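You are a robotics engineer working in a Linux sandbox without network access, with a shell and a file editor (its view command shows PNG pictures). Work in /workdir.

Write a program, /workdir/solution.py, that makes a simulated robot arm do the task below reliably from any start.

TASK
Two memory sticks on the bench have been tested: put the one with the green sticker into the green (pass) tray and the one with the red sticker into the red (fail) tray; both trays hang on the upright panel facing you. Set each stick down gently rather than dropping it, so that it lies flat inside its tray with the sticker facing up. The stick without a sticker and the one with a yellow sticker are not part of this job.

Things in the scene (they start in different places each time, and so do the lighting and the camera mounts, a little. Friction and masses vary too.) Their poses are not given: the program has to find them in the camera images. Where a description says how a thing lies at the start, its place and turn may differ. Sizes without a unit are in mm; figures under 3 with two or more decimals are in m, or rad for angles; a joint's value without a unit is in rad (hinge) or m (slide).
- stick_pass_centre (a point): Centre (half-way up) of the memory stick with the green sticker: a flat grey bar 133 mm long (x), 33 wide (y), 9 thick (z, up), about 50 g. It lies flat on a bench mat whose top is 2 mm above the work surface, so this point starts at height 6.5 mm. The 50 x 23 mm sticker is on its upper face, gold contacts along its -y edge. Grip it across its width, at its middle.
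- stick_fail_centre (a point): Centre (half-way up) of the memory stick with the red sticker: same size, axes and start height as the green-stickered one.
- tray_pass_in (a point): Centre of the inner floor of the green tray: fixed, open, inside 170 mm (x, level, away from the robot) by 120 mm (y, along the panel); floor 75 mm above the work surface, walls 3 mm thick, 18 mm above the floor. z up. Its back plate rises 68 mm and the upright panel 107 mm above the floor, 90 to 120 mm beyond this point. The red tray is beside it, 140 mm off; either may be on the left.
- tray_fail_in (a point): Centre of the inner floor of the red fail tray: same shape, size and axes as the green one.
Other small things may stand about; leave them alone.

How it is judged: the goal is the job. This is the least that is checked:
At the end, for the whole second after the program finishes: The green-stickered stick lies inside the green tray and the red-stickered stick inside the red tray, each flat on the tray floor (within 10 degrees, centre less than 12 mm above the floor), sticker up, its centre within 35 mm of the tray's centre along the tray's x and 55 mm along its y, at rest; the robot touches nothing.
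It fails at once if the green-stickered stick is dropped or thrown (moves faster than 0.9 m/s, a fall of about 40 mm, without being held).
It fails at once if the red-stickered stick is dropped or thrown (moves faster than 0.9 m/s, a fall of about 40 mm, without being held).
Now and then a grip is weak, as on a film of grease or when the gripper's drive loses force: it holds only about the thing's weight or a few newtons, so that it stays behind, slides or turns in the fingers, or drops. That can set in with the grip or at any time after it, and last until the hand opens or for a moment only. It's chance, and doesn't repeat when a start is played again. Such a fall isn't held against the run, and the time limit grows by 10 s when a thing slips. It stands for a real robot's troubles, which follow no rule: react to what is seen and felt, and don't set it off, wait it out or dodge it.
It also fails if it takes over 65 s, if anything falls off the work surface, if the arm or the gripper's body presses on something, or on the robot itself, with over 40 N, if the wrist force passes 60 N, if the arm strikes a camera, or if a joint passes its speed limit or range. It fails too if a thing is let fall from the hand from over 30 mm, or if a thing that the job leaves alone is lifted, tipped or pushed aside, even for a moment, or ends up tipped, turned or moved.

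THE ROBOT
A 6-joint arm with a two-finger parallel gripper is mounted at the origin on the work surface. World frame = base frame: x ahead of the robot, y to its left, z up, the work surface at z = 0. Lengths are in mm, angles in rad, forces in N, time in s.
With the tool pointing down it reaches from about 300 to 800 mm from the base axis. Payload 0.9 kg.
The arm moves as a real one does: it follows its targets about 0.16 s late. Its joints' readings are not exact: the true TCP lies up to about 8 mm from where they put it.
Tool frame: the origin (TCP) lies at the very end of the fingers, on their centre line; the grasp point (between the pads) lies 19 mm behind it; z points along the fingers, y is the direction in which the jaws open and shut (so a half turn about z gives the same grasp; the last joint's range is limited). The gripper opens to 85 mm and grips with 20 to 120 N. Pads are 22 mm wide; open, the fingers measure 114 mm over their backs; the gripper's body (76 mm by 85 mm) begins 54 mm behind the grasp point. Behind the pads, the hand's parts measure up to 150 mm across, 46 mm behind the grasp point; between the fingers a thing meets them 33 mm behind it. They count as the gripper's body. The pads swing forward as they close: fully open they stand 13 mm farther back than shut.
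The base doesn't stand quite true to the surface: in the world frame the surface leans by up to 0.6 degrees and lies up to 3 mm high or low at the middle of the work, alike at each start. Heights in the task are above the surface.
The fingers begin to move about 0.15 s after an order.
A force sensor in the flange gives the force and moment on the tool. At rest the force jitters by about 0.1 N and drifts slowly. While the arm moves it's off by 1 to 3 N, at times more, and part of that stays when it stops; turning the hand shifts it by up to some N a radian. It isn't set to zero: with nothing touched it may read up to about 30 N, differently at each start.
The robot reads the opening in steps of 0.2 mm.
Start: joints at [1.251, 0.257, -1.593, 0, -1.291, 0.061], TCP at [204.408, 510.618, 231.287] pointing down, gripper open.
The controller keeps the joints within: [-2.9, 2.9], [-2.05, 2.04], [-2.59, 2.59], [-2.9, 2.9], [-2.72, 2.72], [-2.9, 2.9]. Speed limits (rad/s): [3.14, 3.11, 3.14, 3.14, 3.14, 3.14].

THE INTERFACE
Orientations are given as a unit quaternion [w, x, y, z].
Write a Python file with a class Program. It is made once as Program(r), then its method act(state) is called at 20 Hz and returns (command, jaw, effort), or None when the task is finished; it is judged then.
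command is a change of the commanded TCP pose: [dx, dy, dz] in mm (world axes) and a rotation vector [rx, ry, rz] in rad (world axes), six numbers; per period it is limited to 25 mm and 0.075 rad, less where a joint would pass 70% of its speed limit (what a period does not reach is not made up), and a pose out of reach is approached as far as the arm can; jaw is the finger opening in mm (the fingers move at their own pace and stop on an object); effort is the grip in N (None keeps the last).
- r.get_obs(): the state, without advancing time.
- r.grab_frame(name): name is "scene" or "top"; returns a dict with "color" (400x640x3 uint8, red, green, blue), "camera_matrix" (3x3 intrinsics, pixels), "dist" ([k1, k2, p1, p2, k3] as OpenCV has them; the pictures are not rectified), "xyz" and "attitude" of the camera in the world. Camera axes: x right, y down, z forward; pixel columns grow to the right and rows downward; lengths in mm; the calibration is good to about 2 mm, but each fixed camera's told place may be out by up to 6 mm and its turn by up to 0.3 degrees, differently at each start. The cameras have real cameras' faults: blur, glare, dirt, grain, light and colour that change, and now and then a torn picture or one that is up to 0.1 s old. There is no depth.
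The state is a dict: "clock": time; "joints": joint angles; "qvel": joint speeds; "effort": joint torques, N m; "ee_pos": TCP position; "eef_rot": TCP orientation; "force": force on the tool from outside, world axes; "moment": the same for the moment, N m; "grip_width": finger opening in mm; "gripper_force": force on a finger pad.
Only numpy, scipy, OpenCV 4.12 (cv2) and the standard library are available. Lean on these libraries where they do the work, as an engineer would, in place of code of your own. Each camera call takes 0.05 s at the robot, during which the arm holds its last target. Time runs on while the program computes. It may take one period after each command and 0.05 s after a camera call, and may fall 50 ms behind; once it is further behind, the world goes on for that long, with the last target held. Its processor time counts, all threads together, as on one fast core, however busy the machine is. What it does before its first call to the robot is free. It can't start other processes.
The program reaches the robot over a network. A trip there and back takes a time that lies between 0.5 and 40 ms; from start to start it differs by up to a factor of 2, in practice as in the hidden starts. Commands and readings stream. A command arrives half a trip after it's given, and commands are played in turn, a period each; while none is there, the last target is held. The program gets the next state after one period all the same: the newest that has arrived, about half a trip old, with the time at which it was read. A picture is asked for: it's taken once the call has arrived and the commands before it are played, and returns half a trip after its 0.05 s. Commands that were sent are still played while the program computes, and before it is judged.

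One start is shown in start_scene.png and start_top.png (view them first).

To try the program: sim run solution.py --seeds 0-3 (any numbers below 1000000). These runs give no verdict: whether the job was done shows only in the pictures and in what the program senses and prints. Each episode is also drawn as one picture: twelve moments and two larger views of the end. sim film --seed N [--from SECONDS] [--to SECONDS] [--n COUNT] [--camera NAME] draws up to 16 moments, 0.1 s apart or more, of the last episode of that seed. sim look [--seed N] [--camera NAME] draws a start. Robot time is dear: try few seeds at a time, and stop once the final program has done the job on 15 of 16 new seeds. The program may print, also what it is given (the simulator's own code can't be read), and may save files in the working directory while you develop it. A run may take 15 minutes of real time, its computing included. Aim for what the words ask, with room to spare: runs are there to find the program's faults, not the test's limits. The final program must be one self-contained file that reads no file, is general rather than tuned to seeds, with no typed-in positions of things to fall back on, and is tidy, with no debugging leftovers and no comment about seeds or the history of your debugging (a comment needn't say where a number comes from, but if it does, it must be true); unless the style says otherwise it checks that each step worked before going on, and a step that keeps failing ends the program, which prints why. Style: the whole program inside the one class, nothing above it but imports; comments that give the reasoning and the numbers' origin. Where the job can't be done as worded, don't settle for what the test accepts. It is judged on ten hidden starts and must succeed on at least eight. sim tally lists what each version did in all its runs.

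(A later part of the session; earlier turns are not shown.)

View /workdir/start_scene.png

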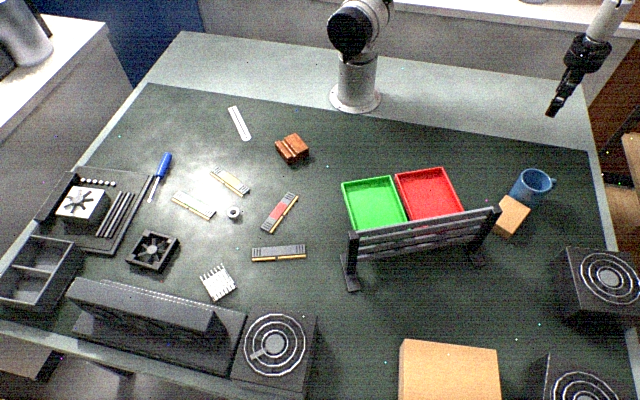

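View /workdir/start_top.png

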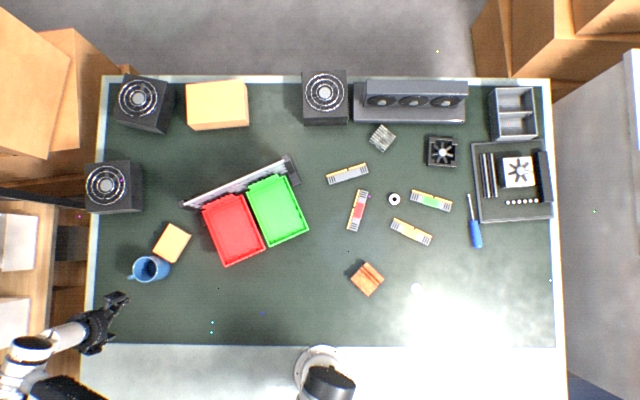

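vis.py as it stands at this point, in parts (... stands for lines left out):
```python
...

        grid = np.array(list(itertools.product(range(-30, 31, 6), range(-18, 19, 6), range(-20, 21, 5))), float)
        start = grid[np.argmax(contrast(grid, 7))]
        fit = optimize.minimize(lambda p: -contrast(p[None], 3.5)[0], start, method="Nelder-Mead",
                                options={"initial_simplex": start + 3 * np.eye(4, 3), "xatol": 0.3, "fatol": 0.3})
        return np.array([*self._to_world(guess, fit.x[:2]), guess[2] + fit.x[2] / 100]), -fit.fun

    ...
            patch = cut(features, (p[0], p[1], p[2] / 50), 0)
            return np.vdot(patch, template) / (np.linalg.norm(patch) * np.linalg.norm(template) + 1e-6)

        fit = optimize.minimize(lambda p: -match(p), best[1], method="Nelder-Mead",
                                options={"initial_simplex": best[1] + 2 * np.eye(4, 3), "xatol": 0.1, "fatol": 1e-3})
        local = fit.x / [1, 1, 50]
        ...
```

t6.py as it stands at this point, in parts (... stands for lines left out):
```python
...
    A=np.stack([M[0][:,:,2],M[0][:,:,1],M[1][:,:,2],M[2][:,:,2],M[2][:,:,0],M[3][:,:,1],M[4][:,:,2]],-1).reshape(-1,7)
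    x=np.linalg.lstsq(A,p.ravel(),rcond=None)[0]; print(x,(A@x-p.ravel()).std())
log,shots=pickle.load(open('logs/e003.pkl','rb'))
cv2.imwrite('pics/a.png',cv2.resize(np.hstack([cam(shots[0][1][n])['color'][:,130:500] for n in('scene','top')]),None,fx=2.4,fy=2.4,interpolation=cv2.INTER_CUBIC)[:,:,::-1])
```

```bash
cd /workdir; cat > solution.py <<'E'
import itertools

import cv2
import numpy as np
from scipy import ndimage, optimize
from scipy.spatial.transform import Rotation


class Program:
    """Sorts the green- and the red-stickered memory stick into the trays of their colour.

    The job is one loop: look with the arm parked, pick a stick that is not yet in its tray, move it,
    look again. So the check of one move is the start of the next, and a stick that slipped is simply
    found again wherever it fell. A stick that the rack covers is first drawn out along the mat.

    Units are mm, rad, N and s. A flat pose is (x, y, yaw). A hand pose is (x, y, z, yaw, tilt, roll) of the
    TCP, with tilt = roll = 0 for fingers straight down; tilt is about the axis along which the jaws shut.
    The steps are generators that yield one command per period.
    """

    class Setback(Exception):
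        """A step did not work. It is raised with the hand empty, so that the step can be tried again."""

    PERIOD = 0.05
    COLOURS = ("green", "red")
    TRIES = 4  # per stick; the time limit leaves room for no more

    # From the task's description.
    MAT_Z, FLOOR_Z, RIM_Z = 2.0, 75.0, 93.0
    LENGTH, WIDTH, THICK = 133.0, 33.0, 9.0
    JOINT_RANGE = np.array([2.9, 2.04, 2.59, 2.9, 2.72, 2.9])

    # The rack as boxes (x0, x1, y0, y1, z0, z1) about the point midway between the trays' centres, in the
    # trays' axes. Trays and panel are from the description; posts and feet are estimated from pictures.
    STAND = np.array([[85, 122, -165, 165, 65, 182]]
                     + [[98, 122, y - 12, y + 12, 0, 185] for y in (-160, 160)]
                     + [[40, 180, y - 17, y + 17, 0, 12] for y in (-160, 160)], float)
    TRAYS = np.array([[-88, 88, y - 63, y + 63, 72, 93] for y in (-70, 70)], float)
    WALLS = np.array([[-88, 88, y - 1.5, y + 1.5, 72, 93] for y in (-131.5, -8.5, 8.5, 131.5)]
                     + [[-88, -85, -133, 133, 72, 93]], float)

    SEARCH = (150.0, 800.0, -560.0, 560.0)  # x0, x1, y0, y1: the bench within the arm's reach
    PAINT = {"green": (95, 225, 105), "red": (255, 105, 105), "mat": (85, 98, 88)}  # typical picture colours

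    TRAVEL_Z = 230.0  # 45 mm over the posts, the tallest things in reach
    CARRY_Z = 150.0  # low, in case the stick drops, yet clear of the rims if it sags in the fingers
    GRIP = 30.0  # some 60 times the stick's weight
    TIP_GAP = 1.5  # the fingertips shut this far above the mat, and so hold 7.5 of the stick's 9 mm

    def __init__(self, r):
        cv2.setNumThreads(1)  # all threads' time is counted, so more of them gain nothing
        self.r = r
        self.templates = {(c, ground): self._draw_stick(c, ground) for c in self.COLOURS for ground in self.PAINT}
        self.outline = np.array([(x, y, 5.0) for x in np.linspace(-0.5, 0.5, 15) * self.LENGTH
                                 for y in (-self.WIDTH / 2, 0, self.WIDTH / 2)])
        self.state = self.target = None
        self.rack = self.rack_in_view = self.tray_y = None
        self.jaw = 85.0
        self.steps = self._job()

    def act(self, state):
        self.state = state
        command = next(self.steps, None)
        return None if command is None else (command, self.jaw, self.GRIP)

    # ------------------------------------------------------------------ the job

    def _job(self):
        self.target = self._measured_pose()
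        park = self.target.copy()  # at its start the arm hides neither sticks nor trays
        tries = dict.fromkeys(self.COLOURS, 0)
        idle_looks = 0
        while True:
            plans, troubles = self._survey()
            for colour in [c for c in plans if tries[c] >= self.TRIES]:
                troubles.append(f"the {colour} stick is not in its tray after {self.TRIES} tries")
                del plans[colour]
            if not plans:
                if not troubles:
                    print("Done: both sticks are seen lying in their trays.")
                    return
                idle_looks += 1  # a spoilt picture may be the cause, so look again before giving up
                if idle_looks == 3:
                    print("Stopped: " + "; ".join(troubles) + ".")
                    return
                yield from self._wait(0.3)
                continue
            # Easy sticks first, as that makes room; then the far tray, so no stick passes over another.
            colour = min(plans, key=lambda c: (plans[c]["slide"] is not None, -self.tray_y[c]))
            tries[colour] += 1
            try:
                yield from self._handle(colour, plans[colour])
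            except self.Setback as why:
                print(f"{self.state['clock']:.1f} s, {colour} stick: {why}")
            yield from self._move([self._at_height(self.target, self.TRAVEL_Z)], 400)
            yield from self._travel(park)
            yield from self._wait(0.15)

    def _survey(self):
        """Look. Returns a plan for each stick that needs moving, and what stands in the way of the others."""
        views = [self._view([self.r.grab_frame(name) for _ in range(3)]) for name in ("top", "scene")]
        if self.rack is None and not self._find_rack(views):
            return {}, ["the trays cannot be seen"]
        for view, rack in zip(views, self.rack_in_view):
            view["rack"] = rack
        plans, troubles = {}, []
        for colour in self.COLOURS:
            stick = self._find_stick(views, colour)
            if stick is None:
                troubles.append(f"the {colour} stick cannot be seen sticker up")
            elif not self._is_placed(stick, colour):
                plan = self._plan(stick, self._clutter(views, stick))
                if plan is None:
                    troubles.append(f"the hand cannot get at the {colour} stick without striking the rack")
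                else:
                    plans[colour] = plan
        return plans, troubles

    def _is_placed(self, stick, colour):
        """A stick whose whole outline is between the walls (170 x 120) can only be lying flat on the floor."""
        points = self._to_local(self.rack, self._to_world(stick["pose"], self.outline[:, :2]))
        return stick["ground"] == colour and np.all(np.abs(points - (0, self.tray_y[colour])) < (84, 60))

    def _handle(self, colour, plan):
        """One go at a stick: into its tray, or, if it can't be gripped at its middle, out into the open."""
        ground_error = yield from self._grip(plan)
        if plan["slide"] is not None:
            yield from self._slide(plan)
        if not plan["regrip"]:
            yield from self._carry(colour, plan, ground_error)

    def _grip(self, plan):
        """Shut the fingers on the stick. Returns how much higher the arm felt the ground than it should be."""
        grasp, opening = plan["grasp"].copy(), plan["opening"]
        hover = self._backed(grasp, 20)  # over the stick's top even with the 8 + 3 mm that heights may be out
        entry = self._backed(hover, plan["standoff"])
        self.jaw = opening
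        yield from self._travel(self._at_height(entry, self.TRAVEL_Z))
        yield from self._move([self._at_height(entry, max(entry[2], 110))], 400)
        if plan["tight"]:
            yield from self._settle()
        try:
            for pose in (entry, hover):
                if (yield from self._move([pose], 70 if plan["tight"] else 250, self._bump_guard(10))):
                    raise self.Setback("the hand met something on its way in")
            for _ in range(2):
                yield from self._settle()
                # Open fingers stand back, and swing forward as they shut.
                swing = self._swing(opening) - self._swing(self.WIDTH)
                touch = yield from self._touch(self._backed(grasp, -swing - 14), 12)
                if touch is None:
                    raise self.Setback("the fingers found no ground")
                contact, side = touch
                yield from self._move([self._backed(contact, swing + self.TIP_GAP)], 100)
                yield from self._wait(0.15)
                yield from self._set_jaw(0)
                width, force = self.state["grip_width"], self.state["gripper_force"]
                if abs(width - self.WIDTH) < 4 and force > self.GRIP / 2:
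                    return self.target[2] - grasp[2]
                print(f"{self.state['clock']:.1f} s: poor grip ({width:.0f} mm, {force:.0f} N)")
                if width < self.WIDTH - 4:
                    # Shut on air: a finger stood on the stick, so the stick lies to that finger's side.
                    yield from self._move([self._backed(self.target, 6)], 100)
                    grasp[:2] = self._to_world(grasp[[0, 1, 3]], (0, 9 * side))
                yield from self._set_jaw(opening)
                yield from self._move([self._backed(grasp, 14)], 100)
            raise self.Setback("no sound grip")
        except self.Setback:
            yield from self._move([entry], 100)
            raise

    def _slide(self, plan):
        """Draw the stick out, just off the mat. If the grip won't do for carrying, let go there."""
        lifted = self._at_height(self.target, self.target[2] + 3)
        yield from self._move([lifted], 100)
        bumped = self._bump_guard(8)
        stopped = yield from self._move([lifted + plan["slide"] - plan["grasp"]], 90,
                                        lambda: bumped() or self._is_empty())
        if stopped or plan["regrip"]:
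            yield from self._settle()
            if not self._is_empty():
                yield from self._touch(self._at_height(self.target, self.target[2] - 8), 10)
                yield from self._set_jaw(plan["opening"])
            yield from self._move([self._backed(self.target, 20 + (plan["standoff"] if stopped else 0))], 150)
        if stopped:
            raise self.Setback("it slipped or snagged while being drawn out")

    def _carry(self, colour, plan, ground_error):
        picked = self.target.copy()
        # The stick goes lengthwise into the middle of the tray, which leaves 18 mm at either end.
        xy = self._to_world(self.rack, (plan["along"], self.tray_y[colour]))
        place = np.array([*xy, self.FLOOR_Z + self.TIP_GAP + ground_error, self.rack[2], 0, 0])
        route = self._route(picked, place, plan["along"])
        if (yield from self._move(route[:1], 250, self._is_empty)) or \
                (yield from self._move(route[1:], 300, self._is_empty)):
            raise self.Setback("it slipped out of the fingers")
        yield from self._set_down(place)

    def _set_down(self, place):
        """Lower the stick until the floor bears it, and only then let go."""
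        yield from self._move([self._at_height(place, place[2] + 9)], 120, self._bump_guard(6))
        yield from self._settle()
        if self._is_empty():
            raise self.Setback("it slipped out of the fingers over the tray")
        touch = yield from self._touch(self._at_height(place, place[2] - 10), 9)
        if touch is not None and touch[0][2] > place[2] + 9:
            # One end is down early: the stick has turned in the fingers. Pressing on turns it back.
            print(f"{self.state['clock']:.1f} s: the stick touched {touch[0][2] - place[2]:.0f} mm early")
            yield from self._touch(self._at_height(place, place[2] - 10), 12, 18)
        yield from self._set_jaw(self.WIDTH + 16)
        yield from self._move([self._at_height(self.target, self.target[2] + 15)], 100)

    # ------------------------------------------------------------------ moving and feeling

    @staticmethod
    def _rotation(pose):
        return Rotation.from_euler("ZYX", [pose[3], pose[4], np.pi + pose[5]])

    @staticmethod
    def _at_height(pose, z):
        return np.array([pose[0], pose[1], z, *pose[3:]])

    def _backed(self, pose, distance):
        """The pose moved back along the fingers."""
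        return pose - np.r_[distance * self._rotation(pose).apply((0, 0, 1)), 0, 0, 0]

    @staticmethod
    def _swing(opening):
        """How far back the pads stand: the arc of a 57 mm link, which gives the stated 13 mm when fully open."""
        return 57 * (np.cos(0.105) - np.cos(np.arcsin(opening / 2 / 57 - np.sin(0.105))))

    def _measured_pose(self):
        turn = Rotation.from_quat(np.roll(self.state["eef_rot"], -1)) * Rotation.from_euler("x", np.pi)
        return np.r_[self.state["ee_pos"], turn.as_euler("ZYX")]

    def _is_empty(self):
        return self.state["grip_width"] < 4

    def _bump_guard(self, limit):
        """A test for a change of force by limit, which has to be above the 3 N that moving alone brings."""
        before = np.array(self.state["force"])
        return lambda: np.linalg.norm(self.state["force"] - before) > limit

    def _command(self, pose):
        turn = (self._rotation(pose) * self._rotation(self.target).inv()).as_rotvec()
        command = np.r_[pose[:3] - self.target[:3], turn]
        self.target = np.array(pose, float)
        return command

    def _wait(self, seconds):
        for _ in range(round(seconds / self.PERIOD)):
            yield np.zeros(6)

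    def _move(self, poses, speed, guard=None):
        """Pass through the poses in one smooth move. Returns True if guard() ended it early."""
        path = np.array([self.target, *poses])
        legs = np.diff(path, axis=0)
        bearing = np.diff(np.arctan2(path[:, 1], path[:, 0]))
        # Turning rates stay under the controller's caps: 1.5 rad/s for the hand, 2.2 rad/s for a joint.
        times = np.max([np.linalg.norm(legs[:, :3], axis=1) / speed, np.abs(legs[:, 3]) / 1.2,
                        np.abs(legs[:, 3] - bearing) / 1.6, np.abs(legs[:, 4]) / 0.45], axis=0)
        times = np.r_[0, np.cumsum(times + 1e-6)]
        cruise = int(np.ceil(times[-1] / self.PERIOD))
        ramp = min(cruise + 1, 7)  # up to 0.35 s to gather speed
        progress = np.cumsum(np.convolve(np.ones(cruise), np.ones(ramp)))
        for t in progress / progress[-1] * times[-1]:
            if guard is not None and guard():
                yield from self._halt()
                return True
            yield self._command(np.array([np.interp(t, times, column) for column in path.T]))
        return False

    def _halt(self):
        """Take back the lead that the target has over the lagging arm."""
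        lead = self.target[:3] - self.state["ee_pos"]
        parts = int(np.linalg.norm(lead) // 20) + 1
        for _ in range(parts):
            yield self._command(self.target - np.r_[lead / parts, 0, 0, 0])

    def _travel(self, pose):
        """Swing round the base at travel height; a straight line would pass too close to it."""
        path = np.linspace(self.target, pose, 9)
        radius = np.linspace(*np.hypot(*path[[0, -1], :2].T), 9)
        bearing = np.linspace(*np.arctan2(path[[0, -1], 1], path[[0, -1], 0]), 9)
        path[:, 0], path[:, 1] = radius * np.cos(bearing), radius * np.sin(bearing)
        yield from self._move(path[1:], 480)

    def _settle(self):
        """Wait for the arm to catch up, and make up any motion that the controller cut short."""
        yield from self._wait(0.3)
        for _ in range(10):
            if np.max(np.abs(self.state["qvel"])) < 0.02:
                break
            yield np.zeros(6)
        error = self._measured_pose() - self.target
        if np.linalg.norm(error[:3]) > 4 or np.max(np.abs(error[3:])) > 0.03:
            goal, self.target = self.target, self._measured_pose()
            yield from self._move([goal], 40)
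            yield from self._wait(0.4)

    def _touch(self, limit, speed, force=3.5):
        """Creep towards the pose limit until the ground pushes back; None if it never does.

        Returns the pose of contact and its side: +1 if it is to the left of the hand's yaw, else -1.
        The arm is stiff (over 20 N from a touch at 12 mm/s), hence the low speeds.
        """
        force0, moment0 = np.array(self.state["force"]), np.array(self.state["moment"])

        def pushed():
            return self.state["force"][2] - force0[2] > force

        count = int(np.linalg.norm(limit[:3] - self.target[:3]) / speed / self.PERIOD) + 1
        for pose in np.linspace(self.target, limit, count + 1)[1:]:
            if pushed():
                break
            yield self._command(pose)
        else:
            return None
        turn = self._rotation(self.target)
        # The sensor is about 0.19 m behind the fingertips (from its readings at touches).
        moment = self.state["moment"] - moment0 - np.cross(turn.apply((0, 0, 0.19)), self.state["force"] - force0)
        side = np.sign(moment @ turn.apply((1, 0, 0)))
        yield from self._halt()
        return self.target.copy(), side

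    def _set_jaw(self, opening):
        """Order an opening and wait until the fingers have come to rest."""
        self.jaw = opening
        yield from self._wait(0.35)  # they start 0.15 s late, and the news takes time to return
        for _ in range(20):
            width = self.state["grip_width"]
            yield np.zeros(6)
            if abs(self.state["grip_width"] - width) < 0.3:
                break

    # ------------------------------------------------------------------ planning

    @staticmethod
    def _frame(pose):
        c, s = np.cos(pose[2]), np.sin(pose[2])
        return np.array([[c, -s, pose[0]], [s, c, pose[1]], [0, 0, 1]])

    def _to_world(self, pose, xy):
        return np.asarray(xy, float) @ self._frame(pose)[:2, :2].T + pose[:2]

    def _to_local(self, pose, xy):
        return (np.asarray(xy, float) - pose[:2]) @ self._frame(pose)[:2, :2]

    @staticmethod
    def _hand(opening):
        """Points on the hand in the tool frame, by the description's sizes.

        The widest part is continued upwards, as the hand sweeps that space on its way in.
        """
        points, gap = [], opening / 2
        for back in (0, 10, 20, 30):
            points += [(x, side * y, -back) for x in (-11, 0, 11) for side in (-1, 1)
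                       for y in (gap, gap + np.interp(back, (0, 30), (10, 14.5)))]
        for back in (*range(42, 120, 9), 140, 165, 190):
            half = np.interp(back, (42, 110), (gap + 32.5, 70))
            points += [(x, y, -back) for x in (-17, 17) for y in np.linspace(-half, half, 7)]
        for back in (73, 84, 95, 106, 125, 150, 180):
            points += [(38 * x, 43 * y, -back) for x in (-1, 1) for y in np.linspace(-1, 1, 5)]
        return np.array(points)

    def _posed(self, points, pose):
        return self._rotation(pose).apply(points) + pose[:3]

    def _held(self, pose, along):
        """The outline of a stick gripped along from its middle by an upright hand."""
        xy = self._to_world(pose[[0, 1, 3]], self.outline[:, :2] - (along, 0))
        return np.c_[xy, self.outline[:, 2] + pose[2]]

    def _rack_room(self, points, on_mat=True, upwards=False):
        """Least distance from the points to the rack; with upwards, all the way as they are lifted clear."""
        boxes = np.r_[self.STAND, self.TRAYS if on_mat else self.WALLS]
        local = np.c_[self._to_local(self.rack, points[:, :2]), points[:, 2]][:, None]
        low = boxes[:, ::2] - (0, 0, 1000 if upwards else 0)
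        outside = np.maximum(np.maximum(low - local, local - boxes[:, 1::2]), 0)
        return np.sqrt(np.einsum("ijk,ijk->ij", outside, outside).min())

    def _reachable(self, poses):
        """Whether the arm can follow the poses within its ranges and with its wrist bent (not singular)."""
        def pose_error(q, position, attitude):
            # Axes and links of the arm, fitted to its own joint and TCP readings.
            turns = Rotation.from_rotvec(q[:, None] * [(0, 0, 1), (0, 1, 0), (0, -1, 0),
                                                       (0, 0, 1), (0, -1, 0), (0, 0, 1)]).as_matrix()
            links = [(0, 12.6, 270.6), (0, 0, 409.8), (0, 0, 462.8), (0, -45.9, 0), (0, 0, 307.9), (0, 0, 0)]
            frame, tip = np.eye(3), np.zeros(3)
            for turn, link in zip(turns, links):
                frame = frame @ turn
                tip = tip + frame @ link
            return np.r_[(tip - position) / 300, (frame * (-1, -1, 1) - attitude).ravel()]

        bearing = np.arctan2(poses[0][1], poses[0][0])
        joints = np.array([bearing, 0.2, -1.7, 0, -1.2, bearing - poses[0][3]])
        for pose in [poses[0] * (1, 1, 1, 1, 0.5, 1), *poses]:
            fit = optimize.least_squares(pose_error, joints, method="lm", xtol=1e-3, ftol=1e-3, max_nfev=70,
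                                         args=(pose[:3], self._rotation(pose).as_matrix()))
            joints = fit.x
            if fit.cost > 1e-4 or np.any(np.abs(joints) > self.JOINT_RANGE - 0.08) or joints[4] > -0.25:
                return False
        return True

    def _plan(self, stick, clutter_room):
        """The least risky way to grip the stick, and to draw it out if need be; None if there is none.

        The hand lands about 3 mm (rms, measured in trials) off where the cameras put it, so each gap
        counts as a risk that falls off on that scale, weighted by the harm a touch would do.
        """
        on_mat = stick["ground"] == "mat"
        ground = self.MAT_Z if on_mat else self.FLOOR_Z
        x, y, yaw = stick["pose"]
        # Of the two equal grips take the one that suits both the last joint and the turn to the tray.
        easy = (np.arctan2(y, x) + self.rack[2]) / 2
        yaw = easy + (yaw - easy + np.pi / 2) % np.pi - np.pi / 2
        pose = np.array([x, y, yaw])
        hands = {opening: self._hand(opening) for opening in (48, 54, 60, 66)}

        def option(along, across, tilt, opening):
            # A tilted pad meets the ground with one corner, 11 mm off its centre line.
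            xy = self._to_world(pose, (along - 11 * np.sign(tilt) * np.cos(tilt), across))
            grasp = np.array([*xy, ground + self.TIP_GAP + 11 * abs(np.sin(tilt)), yaw, tilt, 0])
            points = self._posed(hands[opening], grasp)
            room = self._rack_room(points, on_mat)
            spare = (opening - self.WIDTH) / 2
            regrip = tilt != 0 or abs(along) > 20
            risk = (np.exp(-(spare - across) / 3) + np.exp(-(spare + across) / 3)  # on the stick: a retry
                    + 3 * np.exp(-clutter_room(points) / 3) + 10 * np.exp(-room / 3.5)
                    + 0.03 * (min(abs(along), 24) / 16) ** 2 + 0.25 * regrip + 0.1 * abs(tilt))
            return {"risk": risk, "grasp": grasp, "opening": opening, "along": along, "room": room,
                    "regrip": regrip, "tight": room < 30, "slide": None, "standoff": 0}

        options = [option(along, across, 0, opening) for along in (0, -8, 8, -16, 16)
                   for across in (0, -3, 3) for opening in hands]
        if on_mat and min(o["risk"] for o in options) > 0.3:
            options += [option(end * along, 0, end * tilt, opening) for end in (-1, 1) for along in (25, 38, 48)
                        for tilt in np.radians((0, 10, 20, 28, 36, 45)) for opening in (54, 60)]
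        covered = on_mat and self._rack_room(self._held(np.array([x, y, ground, yaw, 0, 0]), 0), upwards=True) < 12
        for plan in sorted(options, key=lambda o: o["risk"]):
            if plan["room"] < (4 if on_mat else 2):
                continue
            if not (plan["regrip"] or covered):
                return plan
            if self._plan_entry(plan) and self._plan_slide(plan, pose, clutter_room):
                return plan
        return None

    def _plan_entry(self, plan):
        """Find how far back along its fingers a tilted hand must come down to pass the rack."""
        hand, grasp = self._hand(plan["opening"]), plan["grasp"]
        if grasp[4] == 0:
            return True
        for standoff in range(0, 121, 15):
            entry = self._backed(grasp, 20 + standoff)
            if self._rack_room(self._posed(hand, entry), upwards=True) >= min(plan["room"], 14):
                break
        else:
            return False
        # The same grip with the hand half a turn round may suit the last joint better.
        for turn, sign in ((0, 1), (-np.pi * np.sign(grasp[3]), -1)):
            poses = [p * (1, 1, 1, 1, sign, 1) + (0, 0, 0, turn, 0, 0)
                     for p in (self._at_height(entry, self.TRAVEL_Z), entry, grasp)]
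            if self._reachable(poses):
                plan.update(grasp=poses[-1], standoff=standoff)
                return True
        return False

    def _plan_slide(self, plan, stick_pose, clutter_room):
        """Find a short clear way along the mat to where an upright hand can lift the stick by its middle."""
        grasp, hand, upright = plan["grasp"], self._hand(self.WIDTH), self._hand(60)
        from_grasp = self._to_local(grasp[[0, 1, 3]], stick_pose[:2])

        def stick_at(pose):
            return np.array([*self._to_world(pose[[0, 1, 3]], from_grasp), self.MAT_Z, pose[3], 0, 0])

        ends = []
        for length, heading, turn in itertools.product((25, 50, 75, 100, 125), np.arange(12) * np.pi / 6,
                                                       (0, -0.4, 0.4)):
            end = grasp + (length * np.cos(heading), length * np.sin(heading), 0, turn, 0, 0)
            middle = stick_at(end)
            if self._rack_room(self._held(middle, 0), upwards=True) < 18:
                continue
            points = self._posed(upright, middle)
            if self._rack_room(points) < 20:
                continue
            risk = length / 1000 + abs(turn) / 20 + np.exp(-clutter_room(points) / 4)
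            for pose in np.linspace(grasp, end, 6)[1:]:
                points = np.r_[self._posed(hand, pose), self._held(stick_at(pose), 0)]
                risk += np.exp(-clutter_room(points) / 5) + 2 * np.exp(-self._rack_room(points) / 3.5)
            ends.append((risk, end))
        for _, end in sorted(ends, key=lambda e: e[0])[:8]:
            if self._reachable([self._at_height(end, self.TRAVEL_Z), end]):
                plan["slide"] = end
                return True
        return False

    def _route(self, start, place, along):
        """Poses from over the pick to over the tray: straight, round the panel's end, or else over it."""
        hand = self._hand(self.WIDTH)
        first, last = self._at_height(start, self.CARRY_Z), self._at_height(place, self.CARRY_Z)
        side = np.sign(self._to_local(self.rack, start[:2])[1])
        corner = np.r_[self._to_world(self.rack, (-10, 240 * side)), self.CARRY_Z, (first[3:] + 3 * last[3:]) / 4]
        for route in ([first, last], [first, corner, last]):
            poses = np.concatenate([np.linspace(a, b, 12) for a, b in zip(route, route[1:])])
            if all(self._rack_room(np.r_[self._posed(hand, p), self._held(p, along)]) > 14 for p in poses):
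                return route
        return [self._at_height(start, self.TRAVEL_Z), self._at_height(place, self.TRAVEL_Z)]

    # ------------------------------------------------------------------ seeing

    @staticmethod
    def _view(frames):
        """One camera's view; the median of its frames removes grain and a torn picture."""
        frame = frames[-1]
        return {"image": np.median([f["color"] for f in frames], axis=0).astype(np.float32),
                "K": np.array(frame["camera_matrix"], float), "dist": np.array(frame["dist"], float),
                "R": Rotation.from_quat(np.roll(frame["attitude"], -1)).as_matrix().T,
                "xyz": np.array(frame["xyz"], float)}

    def _rectify(self, view, z, pose, box, step):
        """The picture as it lies on the level plane z, over box (x0, x1, y0, y1) about pose; columns along x."""
        grid = self._frame(pose) @ [[step, 0, box[0]], [0, step, box[2]], [0, 0, 1]]
        plane = view["R"] @ np.column_stack([(1, 0, 0), (0, 1, 0), (0, 0, z) - view["xyz"]])
        size = (int((box[1] - box[0]) / step) + 1, int((box[3] - box[2]) / step) + 1)
        u, v = cv2.initUndistortRectifyMap(view["K"], view["dist"], np.linalg.inv(plane @ grid), np.eye(3),
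                                           size, cv2.CV_32FC1)
        return cv2.remap(view["image"], u, v, cv2.INTER_LINEAR, borderMode=cv2.BORDER_REPLICATE)

    def _hidden(self, view, z, pose, box, step, shape):
        """Mask, on _rectify's grid, of what the rack hides; at the trays' level, also of all outside them."""
        eye = view["xyz"]

        def paint(boxes, grow, value):
            for b in boxes:
                corners = np.array(list(itertools.product(b[:2] + (-grow, grow), b[2:4] + (-grow, grow),
                                                          np.maximum(b[4:], z))))
                xy = self._to_world(view["rack"], corners[:, :2])
                xy = eye[:2] + (xy - eye[:2]) * (eye[2] - z) / (eye[2] - corners[:, 2:])
                pixels = np.round((self._to_local(pose, xy) - box[::2]) / step).astype(np.int32)
                cv2.fillConvexPoly(mask, cv2.convexHull(pixels), value)

        in_trays = z > self.FLOOR_Z
        mask = np.full(shape[:2], in_trays, np.uint8)
        paint(self.TRAYS, -6 if in_trays else 5, int(not in_trays))
        paint(self.STAND[self.STAND[:, 5] > z], 5, 1)
        return mask > 0

    @staticmethod
    def _tint(image, colour):
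        """How green or red each pixel is; yellow and orange score low on both."""
        r, g, b = np.moveaxis(image, -1, 0)
        return g - np.maximum(r, b) if colour == "green" else r - np.maximum(g, b) - np.abs(g - b)

    def _find_rack(self, views):
        """Locate the trays: roughly as the largest green and red patches, then by their edges in each view."""
        step, centres = 4.0, {}
        flats = [self._rectify(view, self.RIM_Z, (0, 0, 0), self.SEARCH, step) for view in views]
        for colour in self.COLOURS:
            tint = np.max([self._tint(flat, colour) for flat in flats], axis=0)  # glare seldom blinds both
            mask = cv2.morphologyEx((tint > 40).astype(np.uint8), cv2.MORPH_OPEN, np.ones((2, 2), np.uint8))
            contours = cv2.findContours(mask, cv2.RETR_EXTERNAL, cv2.CHAIN_APPROX_SIMPLE)[0]
            hull = max(map(cv2.convexHull, contours), key=cv2.contourArea, default=None)
            if hull is None or cv2.contourArea(hull) * step ** 2 < 0.4 * 176 * 126:
                return False
            m = cv2.moments(hull)
            centres[colour] = np.array([m["m10"], m["m01"]]) / m["m00"] * step + self.SEARCH[::2]
        middle, across = (centres["green"] + centres["red"]) / 2, centres["green"] - centres["red"]
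        sign = np.sign(middle[0] * across[1] - middle[1] * across[0])  # +1: green is on the robot's left
        self.tray_y = {"green": 70 * sign, "red": -70 * sign}
        guess = np.array([*middle, np.arctan2(-across[0] * sign, across[1] * sign)])
        poses, contrasts = zip(*[self._fit_rack(view, guess) for view in views])
        if max(contrasts) < 25:  # a clear view gives 40 to 100
            return False
        # The cameras' told poses are off independently, so the mean is better than either. If they differ
        # by more than those errors can explain, one fit has failed.
        best = poses[int(np.argmax(contrasts))]
        self.rack_in_view = [p if np.linalg.norm(p[:2] - best[:2]) < 25 and abs(p[2] - best[2]) < 0.06 else best
                             for p in poses]
        self.rack = np.mean(self.rack_in_view, axis=0)
        return True

    def _fit_rack(self, view, guess):
        """The rack's pose that gives the most contrast across the trays' front and side edges, and that contrast."""
        box, step = (-160, 120, -210, 210), 2.0
        eye = self._to_local(guess, view["xyz"][:2])
        along, across = np.linspace(-80, 10, 16), np.linspace(-55, 55, 24)  # the panel hides the back part
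        flats = [self._rectify(view, z, guess, box, step) for z in self.TRAYS[0, 4:]]
        edges = []
        for colour, y in self.tray_y.items():
            bottom, rim = (np.maximum(cv2.GaussianBlur(self._tint(f, colour), (0, 0), 1), 0) for f in flats)
            for points, normal in ((np.c_[np.full(24, -88), y + across], np.array((-1, 0))),
                                   (np.c_[along, np.full(16, y - 63)], np.array((0, -1))),
                                   (np.c_[along, np.full(16, y + 63)], np.array((0, 1)))):
                # A wall that faces the camera is outlined by its bottom edge, any other by its rim.
                edges.append((bottom if (eye - points[0]) @ normal > 0 else rim, points, normal))

        def contrast(shifts, gap):
            c, s = np.cos(shifts[:, 2:] / 100), np.sin(shifts[:, 2:] / 100)  # turn as mm at a 100 mm radius
            total = 0
            for (tint, points, normal), side in itertools.product(edges, (-1, 1)):
                x, y = (points + side * gap * normal).T
                u, v = c * x - s * y + shifts[:, :1] - box[0], s * x + c * y + shifts[:, 1:2] - box[2]
                total = total - side * ndimage.map_coordinates(tint, [v / step, u / step], order=1).mean(axis=1)
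            return total / len(edges)

        grid = np.array(list(itertools.product(range(-30, 31, 6), range(-18, 19, 6), range(-20, 21, 5))), float)
        shift, score = self._climb(lambda p: contrast(p[None], 3.5)[0], grid[np.argmax(contrast(grid, 7))])
        return np.array([*self._to_world(guess, shift[:2]), guess[2] + shift[2] / 100]), score

    @staticmethod
    def _climb(score, start):
        """The nearest maximum of score over three numbers in mm, and its value."""
        fit = optimize.minimize(lambda p: -score(p), start, method="Nelder-Mead",
                                options={"initial_simplex": start + 2.5 * np.eye(4, 3), "xatol": 0.2, "fatol": np.inf})
        return fit.x, -fit.fun

    def _find_stick(self, views, colour):
        """The stick with that sticker, on the mat or in either tray; None if it is not clearly seen."""
        yaws = np.arange(48) * np.pi / 24
        found = []
        for view in views:
            places = [("mat", spot, 26) for spot in self._sticker_spots(view, colour)]
            places += [(tray, self._to_world(view["rack"], (-10, y)), 66) for tray, y in self.tray_y.items()
                       if self._holds_something(view, tray)]
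            found += [self._fit_stick(view, colour, ground, near, reach, yaws) for ground, near, reach in places]
        # In trials the stick, in its better view, matched by over 0.6; other things by under 0.45.
        best = max((f for f in found if f["match"] > 0.5 and f["tint"] > 15), key=lambda f: f["match"], default=None)
        if best is None:
            return None
        # Each view's own error, known from the rack, tells where the other must see the stick. Glare may
        # wash out the sticker there and still leave the outline; if not, that prediction has to serve.
        local = self._to_local(best["view"]["rack"], best["pose"][:2])
        poses = []
        for view in views:
            shift = view["rack"][:2] - best["view"]["rack"][:2]
            pose = best["pose"] + (*shift, 0)
            fit = self._fit_stick(view, colour, best["ground"], pose[:2], 12, pose[2:])
            agrees = np.linalg.norm(fit["pose"][:2] - pose[:2]) < 12 and abs(fit["pose"][2] - pose[2]) < 0.08
            poses.append(fit["pose"] if agrees and fit["match"] > 0.35 else pose)
        return {"pose": np.mean(poses, axis=0), "in_view": poses, "ground": best["ground"]}

    def _sticker_spots(self, view, colour):
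        """The three places on the mat that stand out most as a sticker-sized patch of that colour."""
        step, z = 3.0, self.MAT_Z + self.THICK
        image = self._rectify(view, z, (0, 0, 0), self.SEARCH, step)
        seen = (~self._hidden(view, z, (0, 0, 0), self.SEARCH, step, image.shape)).astype(np.float32)
        tint = np.maximum(self._tint(image, colour), 0)
        spots = cv2.GaussianBlur((tint - self._local_mean(tint, seen, 9)) * seen, (0, 0), 2.5)
        peaks = np.argwhere((spots == cv2.dilate(spots, np.ones((21, 21), np.uint8))) & (spots > 5))
        return [p[::-1] * step + self.SEARCH[::2] for p in sorted(peaks, key=lambda p: -spots[tuple(p)])[:3]]

    def _holds_something(self, view, tray):
        """Whether the tray's plain colour is broken by anything; this spares searching an empty one."""
        y = self.tray_y[tray]
        image = self._rectify(view, self.FLOOR_Z + self.THICK, view["rack"], (-80, 30, y - 55, y + 55), 2.0)
        tint = self._tint(image, tray)
        return np.mean(tint < 0.4 * np.median(tint)) > 0.02

    @staticmethod
    def _local_mean(image, seen, sigma):
        return cv2.GaussianBlur(image * seen, (0, 0), sigma) / (cv2.GaussianBlur(seen, (0, 0), sigma) + 1e-3)

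    def _features(self, image, hidden):
        """Brightness, red-green and yellow-blue, less their local means: light and colour casts drop out."""
        r, g, b = cv2.split(image)
        raw = cv2.merge([(r + g + b) / 3, r - g, 0.6 * ((r + g) / 2 - b)])
        seen = cv2.merge([(~hidden).astype(np.float32)] * 3)
        return (raw - self._local_mean(raw, seen, 5)) * seen

    def _draw_stick(self, colour, ground):
        """Features of a stick's upper face at 2 mm a pixel; its markings are measured from pictures."""
        x, y = np.meshgrid(np.arange(-110, 110.1, 0.5), np.arange(-60, 60.1, 0.5))
        image = np.full(x.shape + (3,), self.PAINT[ground], np.float32)
        bar = (np.abs(x) <= self.LENGTH / 2) & (np.abs(y) <= self.WIDTH / 2)
        image[bar] = (180, 183, 188)
        image[bar & (y < -9.5) & (np.abs(x + 5) > 2)] = (250, 215, 140)  # contacts, with their notch
        for groove in (45, 52, 59):
            image[(np.abs(np.abs(x) - groove) <= 1.2) & (np.abs(y - 3.5) <= 10)] = 80
        image[(np.abs(x) <= 25) & (np.abs(y - 3.5) <= 11.5)] = self.PAINT[colour]
        image = np.ascontiguousarray(cv2.GaussianBlur(image, (0, 0), 3)[::4, ::4])
        return self._features(image, np.zeros(image.shape[:2], bool))[18:-18, 18:-18].copy()

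    def _fit_stick(self, view, colour, ground, near, reach, yaws):
        """The drawn stick's best pose within reach of near, how well it matches, and the sticker's tint."""
        template = self.templates[colour, ground]
        rows, cols = template.shape[:2]
        z = self.THICK + (self.MAT_Z if ground == "mat" else self.FLOOR_Z)
        half = reach + 96
        box, origin = (-half, half, -half, half), np.array([*near, 0])
        image = self._rectify(view, z, origin, box, 2.0)
        hidden = self._hidden(view, z, origin, box, 2.0, image.shape)
        features = self._features(image, hidden)

        def cut(source, p, margin=0):
            """The patch under a stick at p = (x, y, turn as mm at a 50 mm radius)."""
            corner = [[1, 0, -(cols // 2) - margin], [0, 1, -(rows // 2) - margin], [0, 0, 1]]
            warp = self._frame(((p[0] + half) / 2, (p[1] + half) / 2, p[2] / 50)) @ corner
            return cv2.warpAffine(source, warp[:2], (cols + 2 * margin, rows + 2 * margin),
                                  flags=cv2.INTER_LINEAR | cv2.WARP_INVERSE_MAP)

        def match(p):
            patch = cut(features, p)
            return np.vdot(patch, template) / (np.linalg.norm(patch) * np.linalg.norm(template) + 1e-6)

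        starts = []
        for yaw in yaws:
            scores = cv2.matchTemplate(cut(features, (0, 0, 50 * yaw), reach // 2), template, cv2.TM_CCORR)
            at = 2 * np.array(cv2.minMaxLoc(scores)[3]) - reach
            starts.append(np.array([*self._to_world(np.array([0, 0, yaw]), at), 50 * yaw]))
        p, score = self._climb(match, max(starts, key=match))

        seen, tint = cut((~hidden).astype(np.float32), p), self._tint(cut(image, p), colour)
        x, y = np.meshgrid(2 * (np.arange(cols) - cols // 2), 2 * (np.arange(rows) - rows // 2))
        face = (np.abs(y - 3.5) < 8) & (seen > 0.9)
        sticker, grey = tint[face & (np.abs(x) < 21)], tint[face & (np.abs(x) > 30) & (np.abs(x) < 62)]
        return {"pose": origin + p / (1, 1, 50), "ground": ground, "view": view,
                "match": score / np.sqrt(max(seen.mean(), 0.5)),  # a hidden part can't match
                "tint": np.median(sticker) - np.median(grey) if min(sticker.size, grey.size) > 5 else 0}

    def _clutter(self, views, stick):
        """A function that gives the least distance from a set of points to the things around the stick."""
        half, step, z = 260, 2.0, self.MAT_Z + self.THICK
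        if stick["ground"] != "mat":
            return lambda points: half
        box = (-half, half, -half, half)
        things, blind = [], []
        for view, pose in zip(views, stick["in_view"]):  # laid about the stick, the views coincide
            image = cv2.GaussianBlur(self._rectify(view, z, pose, box, step), (0, 0), 1)
            hidden = self._hidden(view, z, pose, box, step, image.shape)
            filled = image.copy()
            filled[hidden] = np.median(image[~hidden], axis=0)
            mat = cv2.medianBlur(filled.astype(np.uint8), 51).astype(np.float32) + 1
            gain = image.sum(axis=2) / mat.sum(axis=2)
            hue = np.linalg.norm(image - mat * gain[..., None], axis=2)
            # A thing is brighter than the mat, of another hue, or darker than a shadow.
            odd = (gain > 1 + 24 / mat.mean(axis=2)) | (hue > 14) | (gain < 0.5)
            things.append(cv2.morphologyEx((odd & ~hidden).astype(np.uint8), cv2.MORPH_CLOSE, np.ones((5, 5))) > 0)
            blind.append(hidden | (mat.mean(axis=2) > 200))
        # What one view shows alone is glare, dirt or the side of something tall, unless the other is blind.
        mask = (things[0] & (things[1] | blind[1])) | (things[1] & blind[0])
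        x, y = np.meshgrid(*[np.arange(-half, half + 1, step)] * 2)
        mask &= (np.abs(x) > self.LENGTH / 2 + 9) | (np.abs(y) > self.WIDTH / 2 + 9)  # the stick and its shadow
        mask = cv2.morphologyEx(mask.astype(np.uint8), cv2.MORPH_OPEN, np.ones((2, 2)))
        distance = np.minimum(cv2.distanceTransform(1 - mask, cv2.DIST_L2, 5) * step, half)

        def room(points):
            u, v = ((self._to_local(stick["pose"], points[:, :2]) + half) / step).T
            level = ndimage.map_coordinates(distance, [v, u], order=1, mode="nearest")
            return np.hypot(level, np.maximum(points[:, 2] - 35, 0)).min()  # small parts stand up to about 35 mm

        return room
E
cat > t7.py <<'E'
import sys,time
from u import *
from solution import Program
np.set_printoptions(precision=2,suppress=True,linewidth=170)
tiles=[]
for k in eval(sys.argv[1]):
    p=Program(None); fr=load(k); t=time.process_time()
    V=[p._view(fr[n][:3]) for n in ('top','scene')]
    assert p._find_rack(V)
    for v,r in zip(V,p.rack_in_view): v['rack']=r
    s=str(k)
    for c in p.COLOURS:
        st=p._find_stick(V,c); room=p._clutter(V,st); pl=p._plan(st,room)
        if pl is None: s+=' NONE'; continue
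        pts=p._posed(p._hand(pl['opening']),pl['grasp'])
        s+=' | %s d%s risk %.2f op %d al %d rack %.0f cl %.0f'%(st['ground'],(st['in_view'][0]-st['in_view'][1]-p.rack_in_view[0]+p.rack_in_view[1])[:2].round(),pl['risk'],pl['opening'],pl['along'],pl['room'],room(pts))
        if pl['slide'] is not None: s+=' SLIDE %s %s so %d'%(pl['grasp'],pl['slide']-pl['grasp'],pl['standoff'])
        t0=time.process_time()
        dist=[c.cell_contents for c in room.__closure__ if isinstance(c.cell_contents,np.ndarray)][0]
        im=p._rectify(V[0],11,st['in_view'][0],(-260,260,-260,260),2.).astype(np.uint8)
        cv2.drawContours(im,cv2.findContours((dist==0).astype(np.uint8),cv2.RETR_LIST,1)[0],-1,(255,0,255),1)
        for g,col in ((pl['grasp'],(0,255,255)),(pl['slide'],(255,255,0))):
            if g is None: continue
            q=p._posed(p._hand(pl['opening']),g)
            for u in (p._to_local(st['pose'],q[q[:,2]<35,:2])+260)/2: im[int(u[1]),int(u[0])]=col
        im=im[35:-36,35:-36].copy(); cv2.putText(im,str(k),(2,12),0,.45,(255,255,0)); tiles.append(im); t+=time.process_time()-t0
    print(s,'%.2fs'%(time.process_time()-t))
while len(tiles)%10: tiles.append(tiles[0]*0)
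cv2.imwrite('pics/a.png',np.vstack([np.hstack(tiles[i:i+10]) for i in range(0,len(tiles),10)])[:,:,::-1])
E
OMP_NUM_THREADS=1 python3 t7.py "range(45)"
```

View /workdir/pics/a.png

```text
0 | mat d[-1.  2.] risk 0.42 op 60 al -48 rack 35 cl 15 SLIDE [457.5  -48.35   9.97   0.56  -0.63   0.  ] [  0. -75.   0.   0.   0.   0.] so 0 | mat d[-3.  1.] risk 0.10 op 66 al 0 rack 136 cl 10 1.08s
1 | mat d[4. 2.] risk 0.01 op 66 al 0 rack 147 cl 38 | mat d[ 3. -0.] risk 0.01 op 66 al 0 rack 438 cl 35 0.95s
2 | mat d[ 2. -8.] risk 0.37 op 60 al -48 rack 513 cl 16 SLIDE [ 331.56 -398.79    5.41   -0.28   -0.17    0.  ] [ 0. 75.  0.  0.  0.  0.] so 0 | mat d[ 4. -3.] risk 0.02 op 66 al -8 rack 87 cl 19 1.27s
3 | mat d[6. 1.] risk 0.01 op 66 al 0 rack 331 cl 57 | mat d[6. 2.] risk 0.01 op 66 al 0 rack 172 cl 26 0.82s
4 | mat d[-5.  3.] risk 0.01 op 66 al 0 rack 100 cl 103 | mat d[-6.  4.] risk 0.38 op 60 al 48 rack 262 cl 13 SLIDE [ 712.65 -174.94    3.5     0.69    0.      0.  ] [ 0. 75.  0.  0.  0.  0.] so 0 0.90s
5 | mat d[-3. 10.] risk 0.01 op 66 al 0 rack 195 cl 21 | mat d[-6.  7.] risk 0.01 op 66 al 0 rack 149 cl 24 0.93s
6 | mat d[-3.  2.] risk 0.34 op 60 al -48 rack 35 cl 56 SLIDE [487.65 -55.83   3.5    0.81  -0.     0.  ] [  0. -25.   0.   0.   0.   0.] so 0 | mat d[-2.  1.] risk 0.01 op 66 al 0 rack 126 cl 31 0.96s
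7 | mat d[1. 4.] risk 0.01 op 66 al 0 rack 93 cl 69 | mat d[4. 3.] risk 0.01 op 66 al 0 rack 397 cl 51 0.70s
8 | mat d[ 2. -1.] risk 0.01 op 66 al 0 rack 95 cl 22 | mat d[ 4. -4.] risk 0.01 op 66 al 0 rack 210 cl 20 0.63s
9 | mat d[-1.  4.] risk 0.02 op 66 al -8 rack 96 cl 19 | mat d[-1.  4.] risk 0.02 op 66 al 8 rack 181 cl 20 0.81s
10 | mat d[-1. -1.] risk 0.01 op 66 al 0 rack 123 cl 49 | mat d[-0.  0.] risk 0.01 op 66 al 0 rack 338 cl 20 0.82s
11 | mat d[0. 0.] risk 0.35 op 60 al 48 rack 178 cl 18 SLIDE [ 569.88 -267.64    3.5     0.59    0.      0.  ] [21.65 12.5   0.   -0.4   0.    0.  ] so 0 | mat d[ -5. -10.] risk 0.06 op 66 al 8 rack 280 cl 13 1.01s
12 | mat d[ 1. -3.] risk 0.01 op 66 al 0 rack 414 cl 58 | mat d[ 1. -3.] risk 0.02 op 66 al 0 rack 159 cl 18 0.65s
13 | mat d[3. 1.] risk 0.01 op 66 al 0 rack 101 cl 62 | mat d[ 5. -0.] risk 0.07 op 66 al -8 rack 238 cl 12 0.82s
14 | mat d[ 4. -4.] risk 0.01 op 66 al 0 rack 337 cl 25 | mat d[ 3. -3.] risk 0.01 op 66 al 0 rack 224 cl 31 0.64s
15 | mat d[ 4. -7.] risk 0.02 op 66 al 8 rack 188 cl 18 | mat d[ 3. -4.] risk 0.42 op 60 al -48 rack 23 cl 16 SLIDE [522.22 -43.48   8.66   1.03  -0.49   0.  ] [  0.  -75.    0.    0.4   0.    0. ] so 0 0.70s
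16 | mat d[-2. -4.] risk 0.01 op 66 al 0 rack 175 cl 26 | mat d[-0. -7.] risk 0.01 op 66 al 0 rack 380 cl 35 0.77s
17 | mat d[1. 1.] risk 0.01 op 66 al 0 rack 323 cl 39 | mat d[1. 2.] risk 0.01 op 66 al 0 rack 68 cl 54 0.70s
18 | mat d[5. 1.] risk 0.22 op 54 al 0 rack 388 cl 10 | mat d[4. 2.] risk 0.01 op 66 al 0 rack 96 cl 28 0.95s
19 | mat d[-0.  0.] risk 0.07 op 66 al -16 rack 289 cl 14 | mat d[-1. -0.] risk 0.02 op 66 al 8 rack 183 cl 23 0.40s
20 | mat d[-1. -3.] risk 0.01 op 66 al 0 rack 211 cl 49 | mat d[ 2. -5.] risk 0.02 op 66 al 0 rack 433 cl 18 0.58s
21 | mat d[-1.  2.] risk 0.03 op 66 al -8 rack 411 cl 16 | mat d[-0.  1.] risk 0.11 op 66 al -8 rack 246 cl 11 0.69s
22 | mat d[5. 2.] risk 0.02 op 66 al 8 rack 296 cl 22 | mat d[4. 1.] risk 0.01 op 66 al 0 rack 436 cl 25 0.77s
23 | mat d[-3.  2.] risk 0.01 op 66 al 0 rack 515 cl 31 | mat d[-3.  2.] risk 0.02 op 66 al 0 rack 230 cl 17 0.83s
24 | mat d[0. 2.] risk 0.01 op 66 al 0 rack 153 cl 25 | mat d[1. 3.] risk 0.06 op 66 al 16 rack 370 cl 15 0.82s
25 | mat d[ 4. -2.] risk 0.01 op 66 al 0 rack 322 cl 39 | mat d[ 6. -3.] risk 0.07 op 66 al 16 rack 458 cl 14 0.65s
26 | mat d[-2. -1.] risk 0.01 op 66 al 0 rack 86 cl 26 | mat d[-4. -0.] risk 0.01 op 66 al 0 rack 228 cl 38 0.64s
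27 | mat d[ 6. -3.] risk 0.03 op 66 al 8 rack 72 cl 16 | mat d[ 6. -3.] risk 0.01 op 66 al 0 rack 188 cl 41 0.82s
28 | mat d[ 1. -3.] risk 0.01 op 66 al 0 rack 141 cl 31 | mat d[ 4. -5.] risk 0.13 op 60 al 8 rack 297 cl 10 0.76s
29 | mat d[2. 5.] risk 0.34 op 60 al -48 rack 41 cl 65 SLIDE [438.51 -66.17   3.5    1.24  -0.     0.  ] [  0. -75.   0.   0.   0.   0.] so 0 | mat d[3. 4.] risk 0.01 op 66 al 0 rack 272 cl 33 0.79s
30 | mat d[2. 0.] risk 0.35 op 60 al 48 rack 135 cl 17 SLIDE [590.92 -72.43   3.5    1.24   0.     0.  ] [64.95 37.5   0.    0.    0.    0.  ] so 0 | mat d[ 6. -2.] risk 0.01 op 66 al 0 rack 392 cl 68 0.83s
31 | mat d[-0.  3.] risk 0.10 op 66 al 0 rack 200 cl 10 | mat d[-2.  2.] risk 0.06 op 66 al -8 rack 337 cl 13 0.70s
32 | mat d[4. 1.] risk 0.01 op 66 al 0 rack 396 cl 85 | mat d[3. 2.] risk 0.01 op 66 al 0 rack 75 cl 62 0.76s
33 | mat d[ 2. -3.] risk 0.03 op 66 al -8 rack 191 cl 18 | mat d[ 2. -1.] risk 0.01 op 66 al 0 rack 113 cl 79 1.12s
34 | mat d[ 1. -2.] risk 0.10 op 60 al 0 rack 342 cl 11 | mat d[ 2. -2.] risk 0.02 op 66 al 0 rack 80 cl 18 0.65s
35 | mat d[ 1. -2.] risk 0.03 op 66 al 0 rack 515 cl 16 | mat d[ 1. -2.] risk 0.01 op 66 al 0 rack 312 cl 34 0.69s
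36 | mat d[ 5. -2.] risk 0.01 op 66 al 0 rack 373 cl 56 | mat d[ 3. -1.] risk 0.01 op 66 al 0 rack 183 cl 47 0.87s
37 | mat d[4. 8.] risk 0.01 op 66 al 0 rack 92 cl 103 | mat d[7. 5.] risk 0.01 op 66 al 0 rack 366 cl 19 1.05s
38 | mat d[ 4. -2.] risk 0.03 op 66 al -8 rack 429 cl 18 | mat d[ 3. -0.] risk 0.01 op 66 al 0 rack 283 cl 29 0.52s
39 | mat d[ 1. -4.] risk 0.07 op 60 al 0 rack 89 cl 14 | mat d[ 2. -4.] risk 0.01 op 66 al 0 rack 344 cl 59 0.80s
40 NONE | mat d[-2. -0.] risk 0.01 op 66 al 0 rack 341 cl 86 0.78s
41 | mat d[-1.  2.] risk 0.01 op 66 al 0 rack 222 cl 20 | mat d[-2.  2.] risk 0.02 op 66 al 8 rack 300 cl 23 0.62s
42 | mat d[ 1. -2.] risk 0.36 op 60 al -48 rack 308 cl 15 SLIDE [ 420.26 -230.48    3.5    -0.5    -0.      0.  ] [-43.3 -25.    0.    0.    0.    0. ] so 0 | mat d[-0. -1.] risk 0.01 op 66 al 0 rack 101 cl 69 0.99s
43 | mat d[-1.  1.] risk 0.01 op 66 al 0 rack 75 cl 19 | mat d[-2.  1.] risk 0.05 op 66 al 8 rack 133 cl 14 0.76s
44 | mat d[0. 2.] risk 0.01 op 66 al 0 rack 460 cl 20 | mat d[-1.  2.] risk 0.01 op 66 al 0 rack 367 cl 42 1.05s
```

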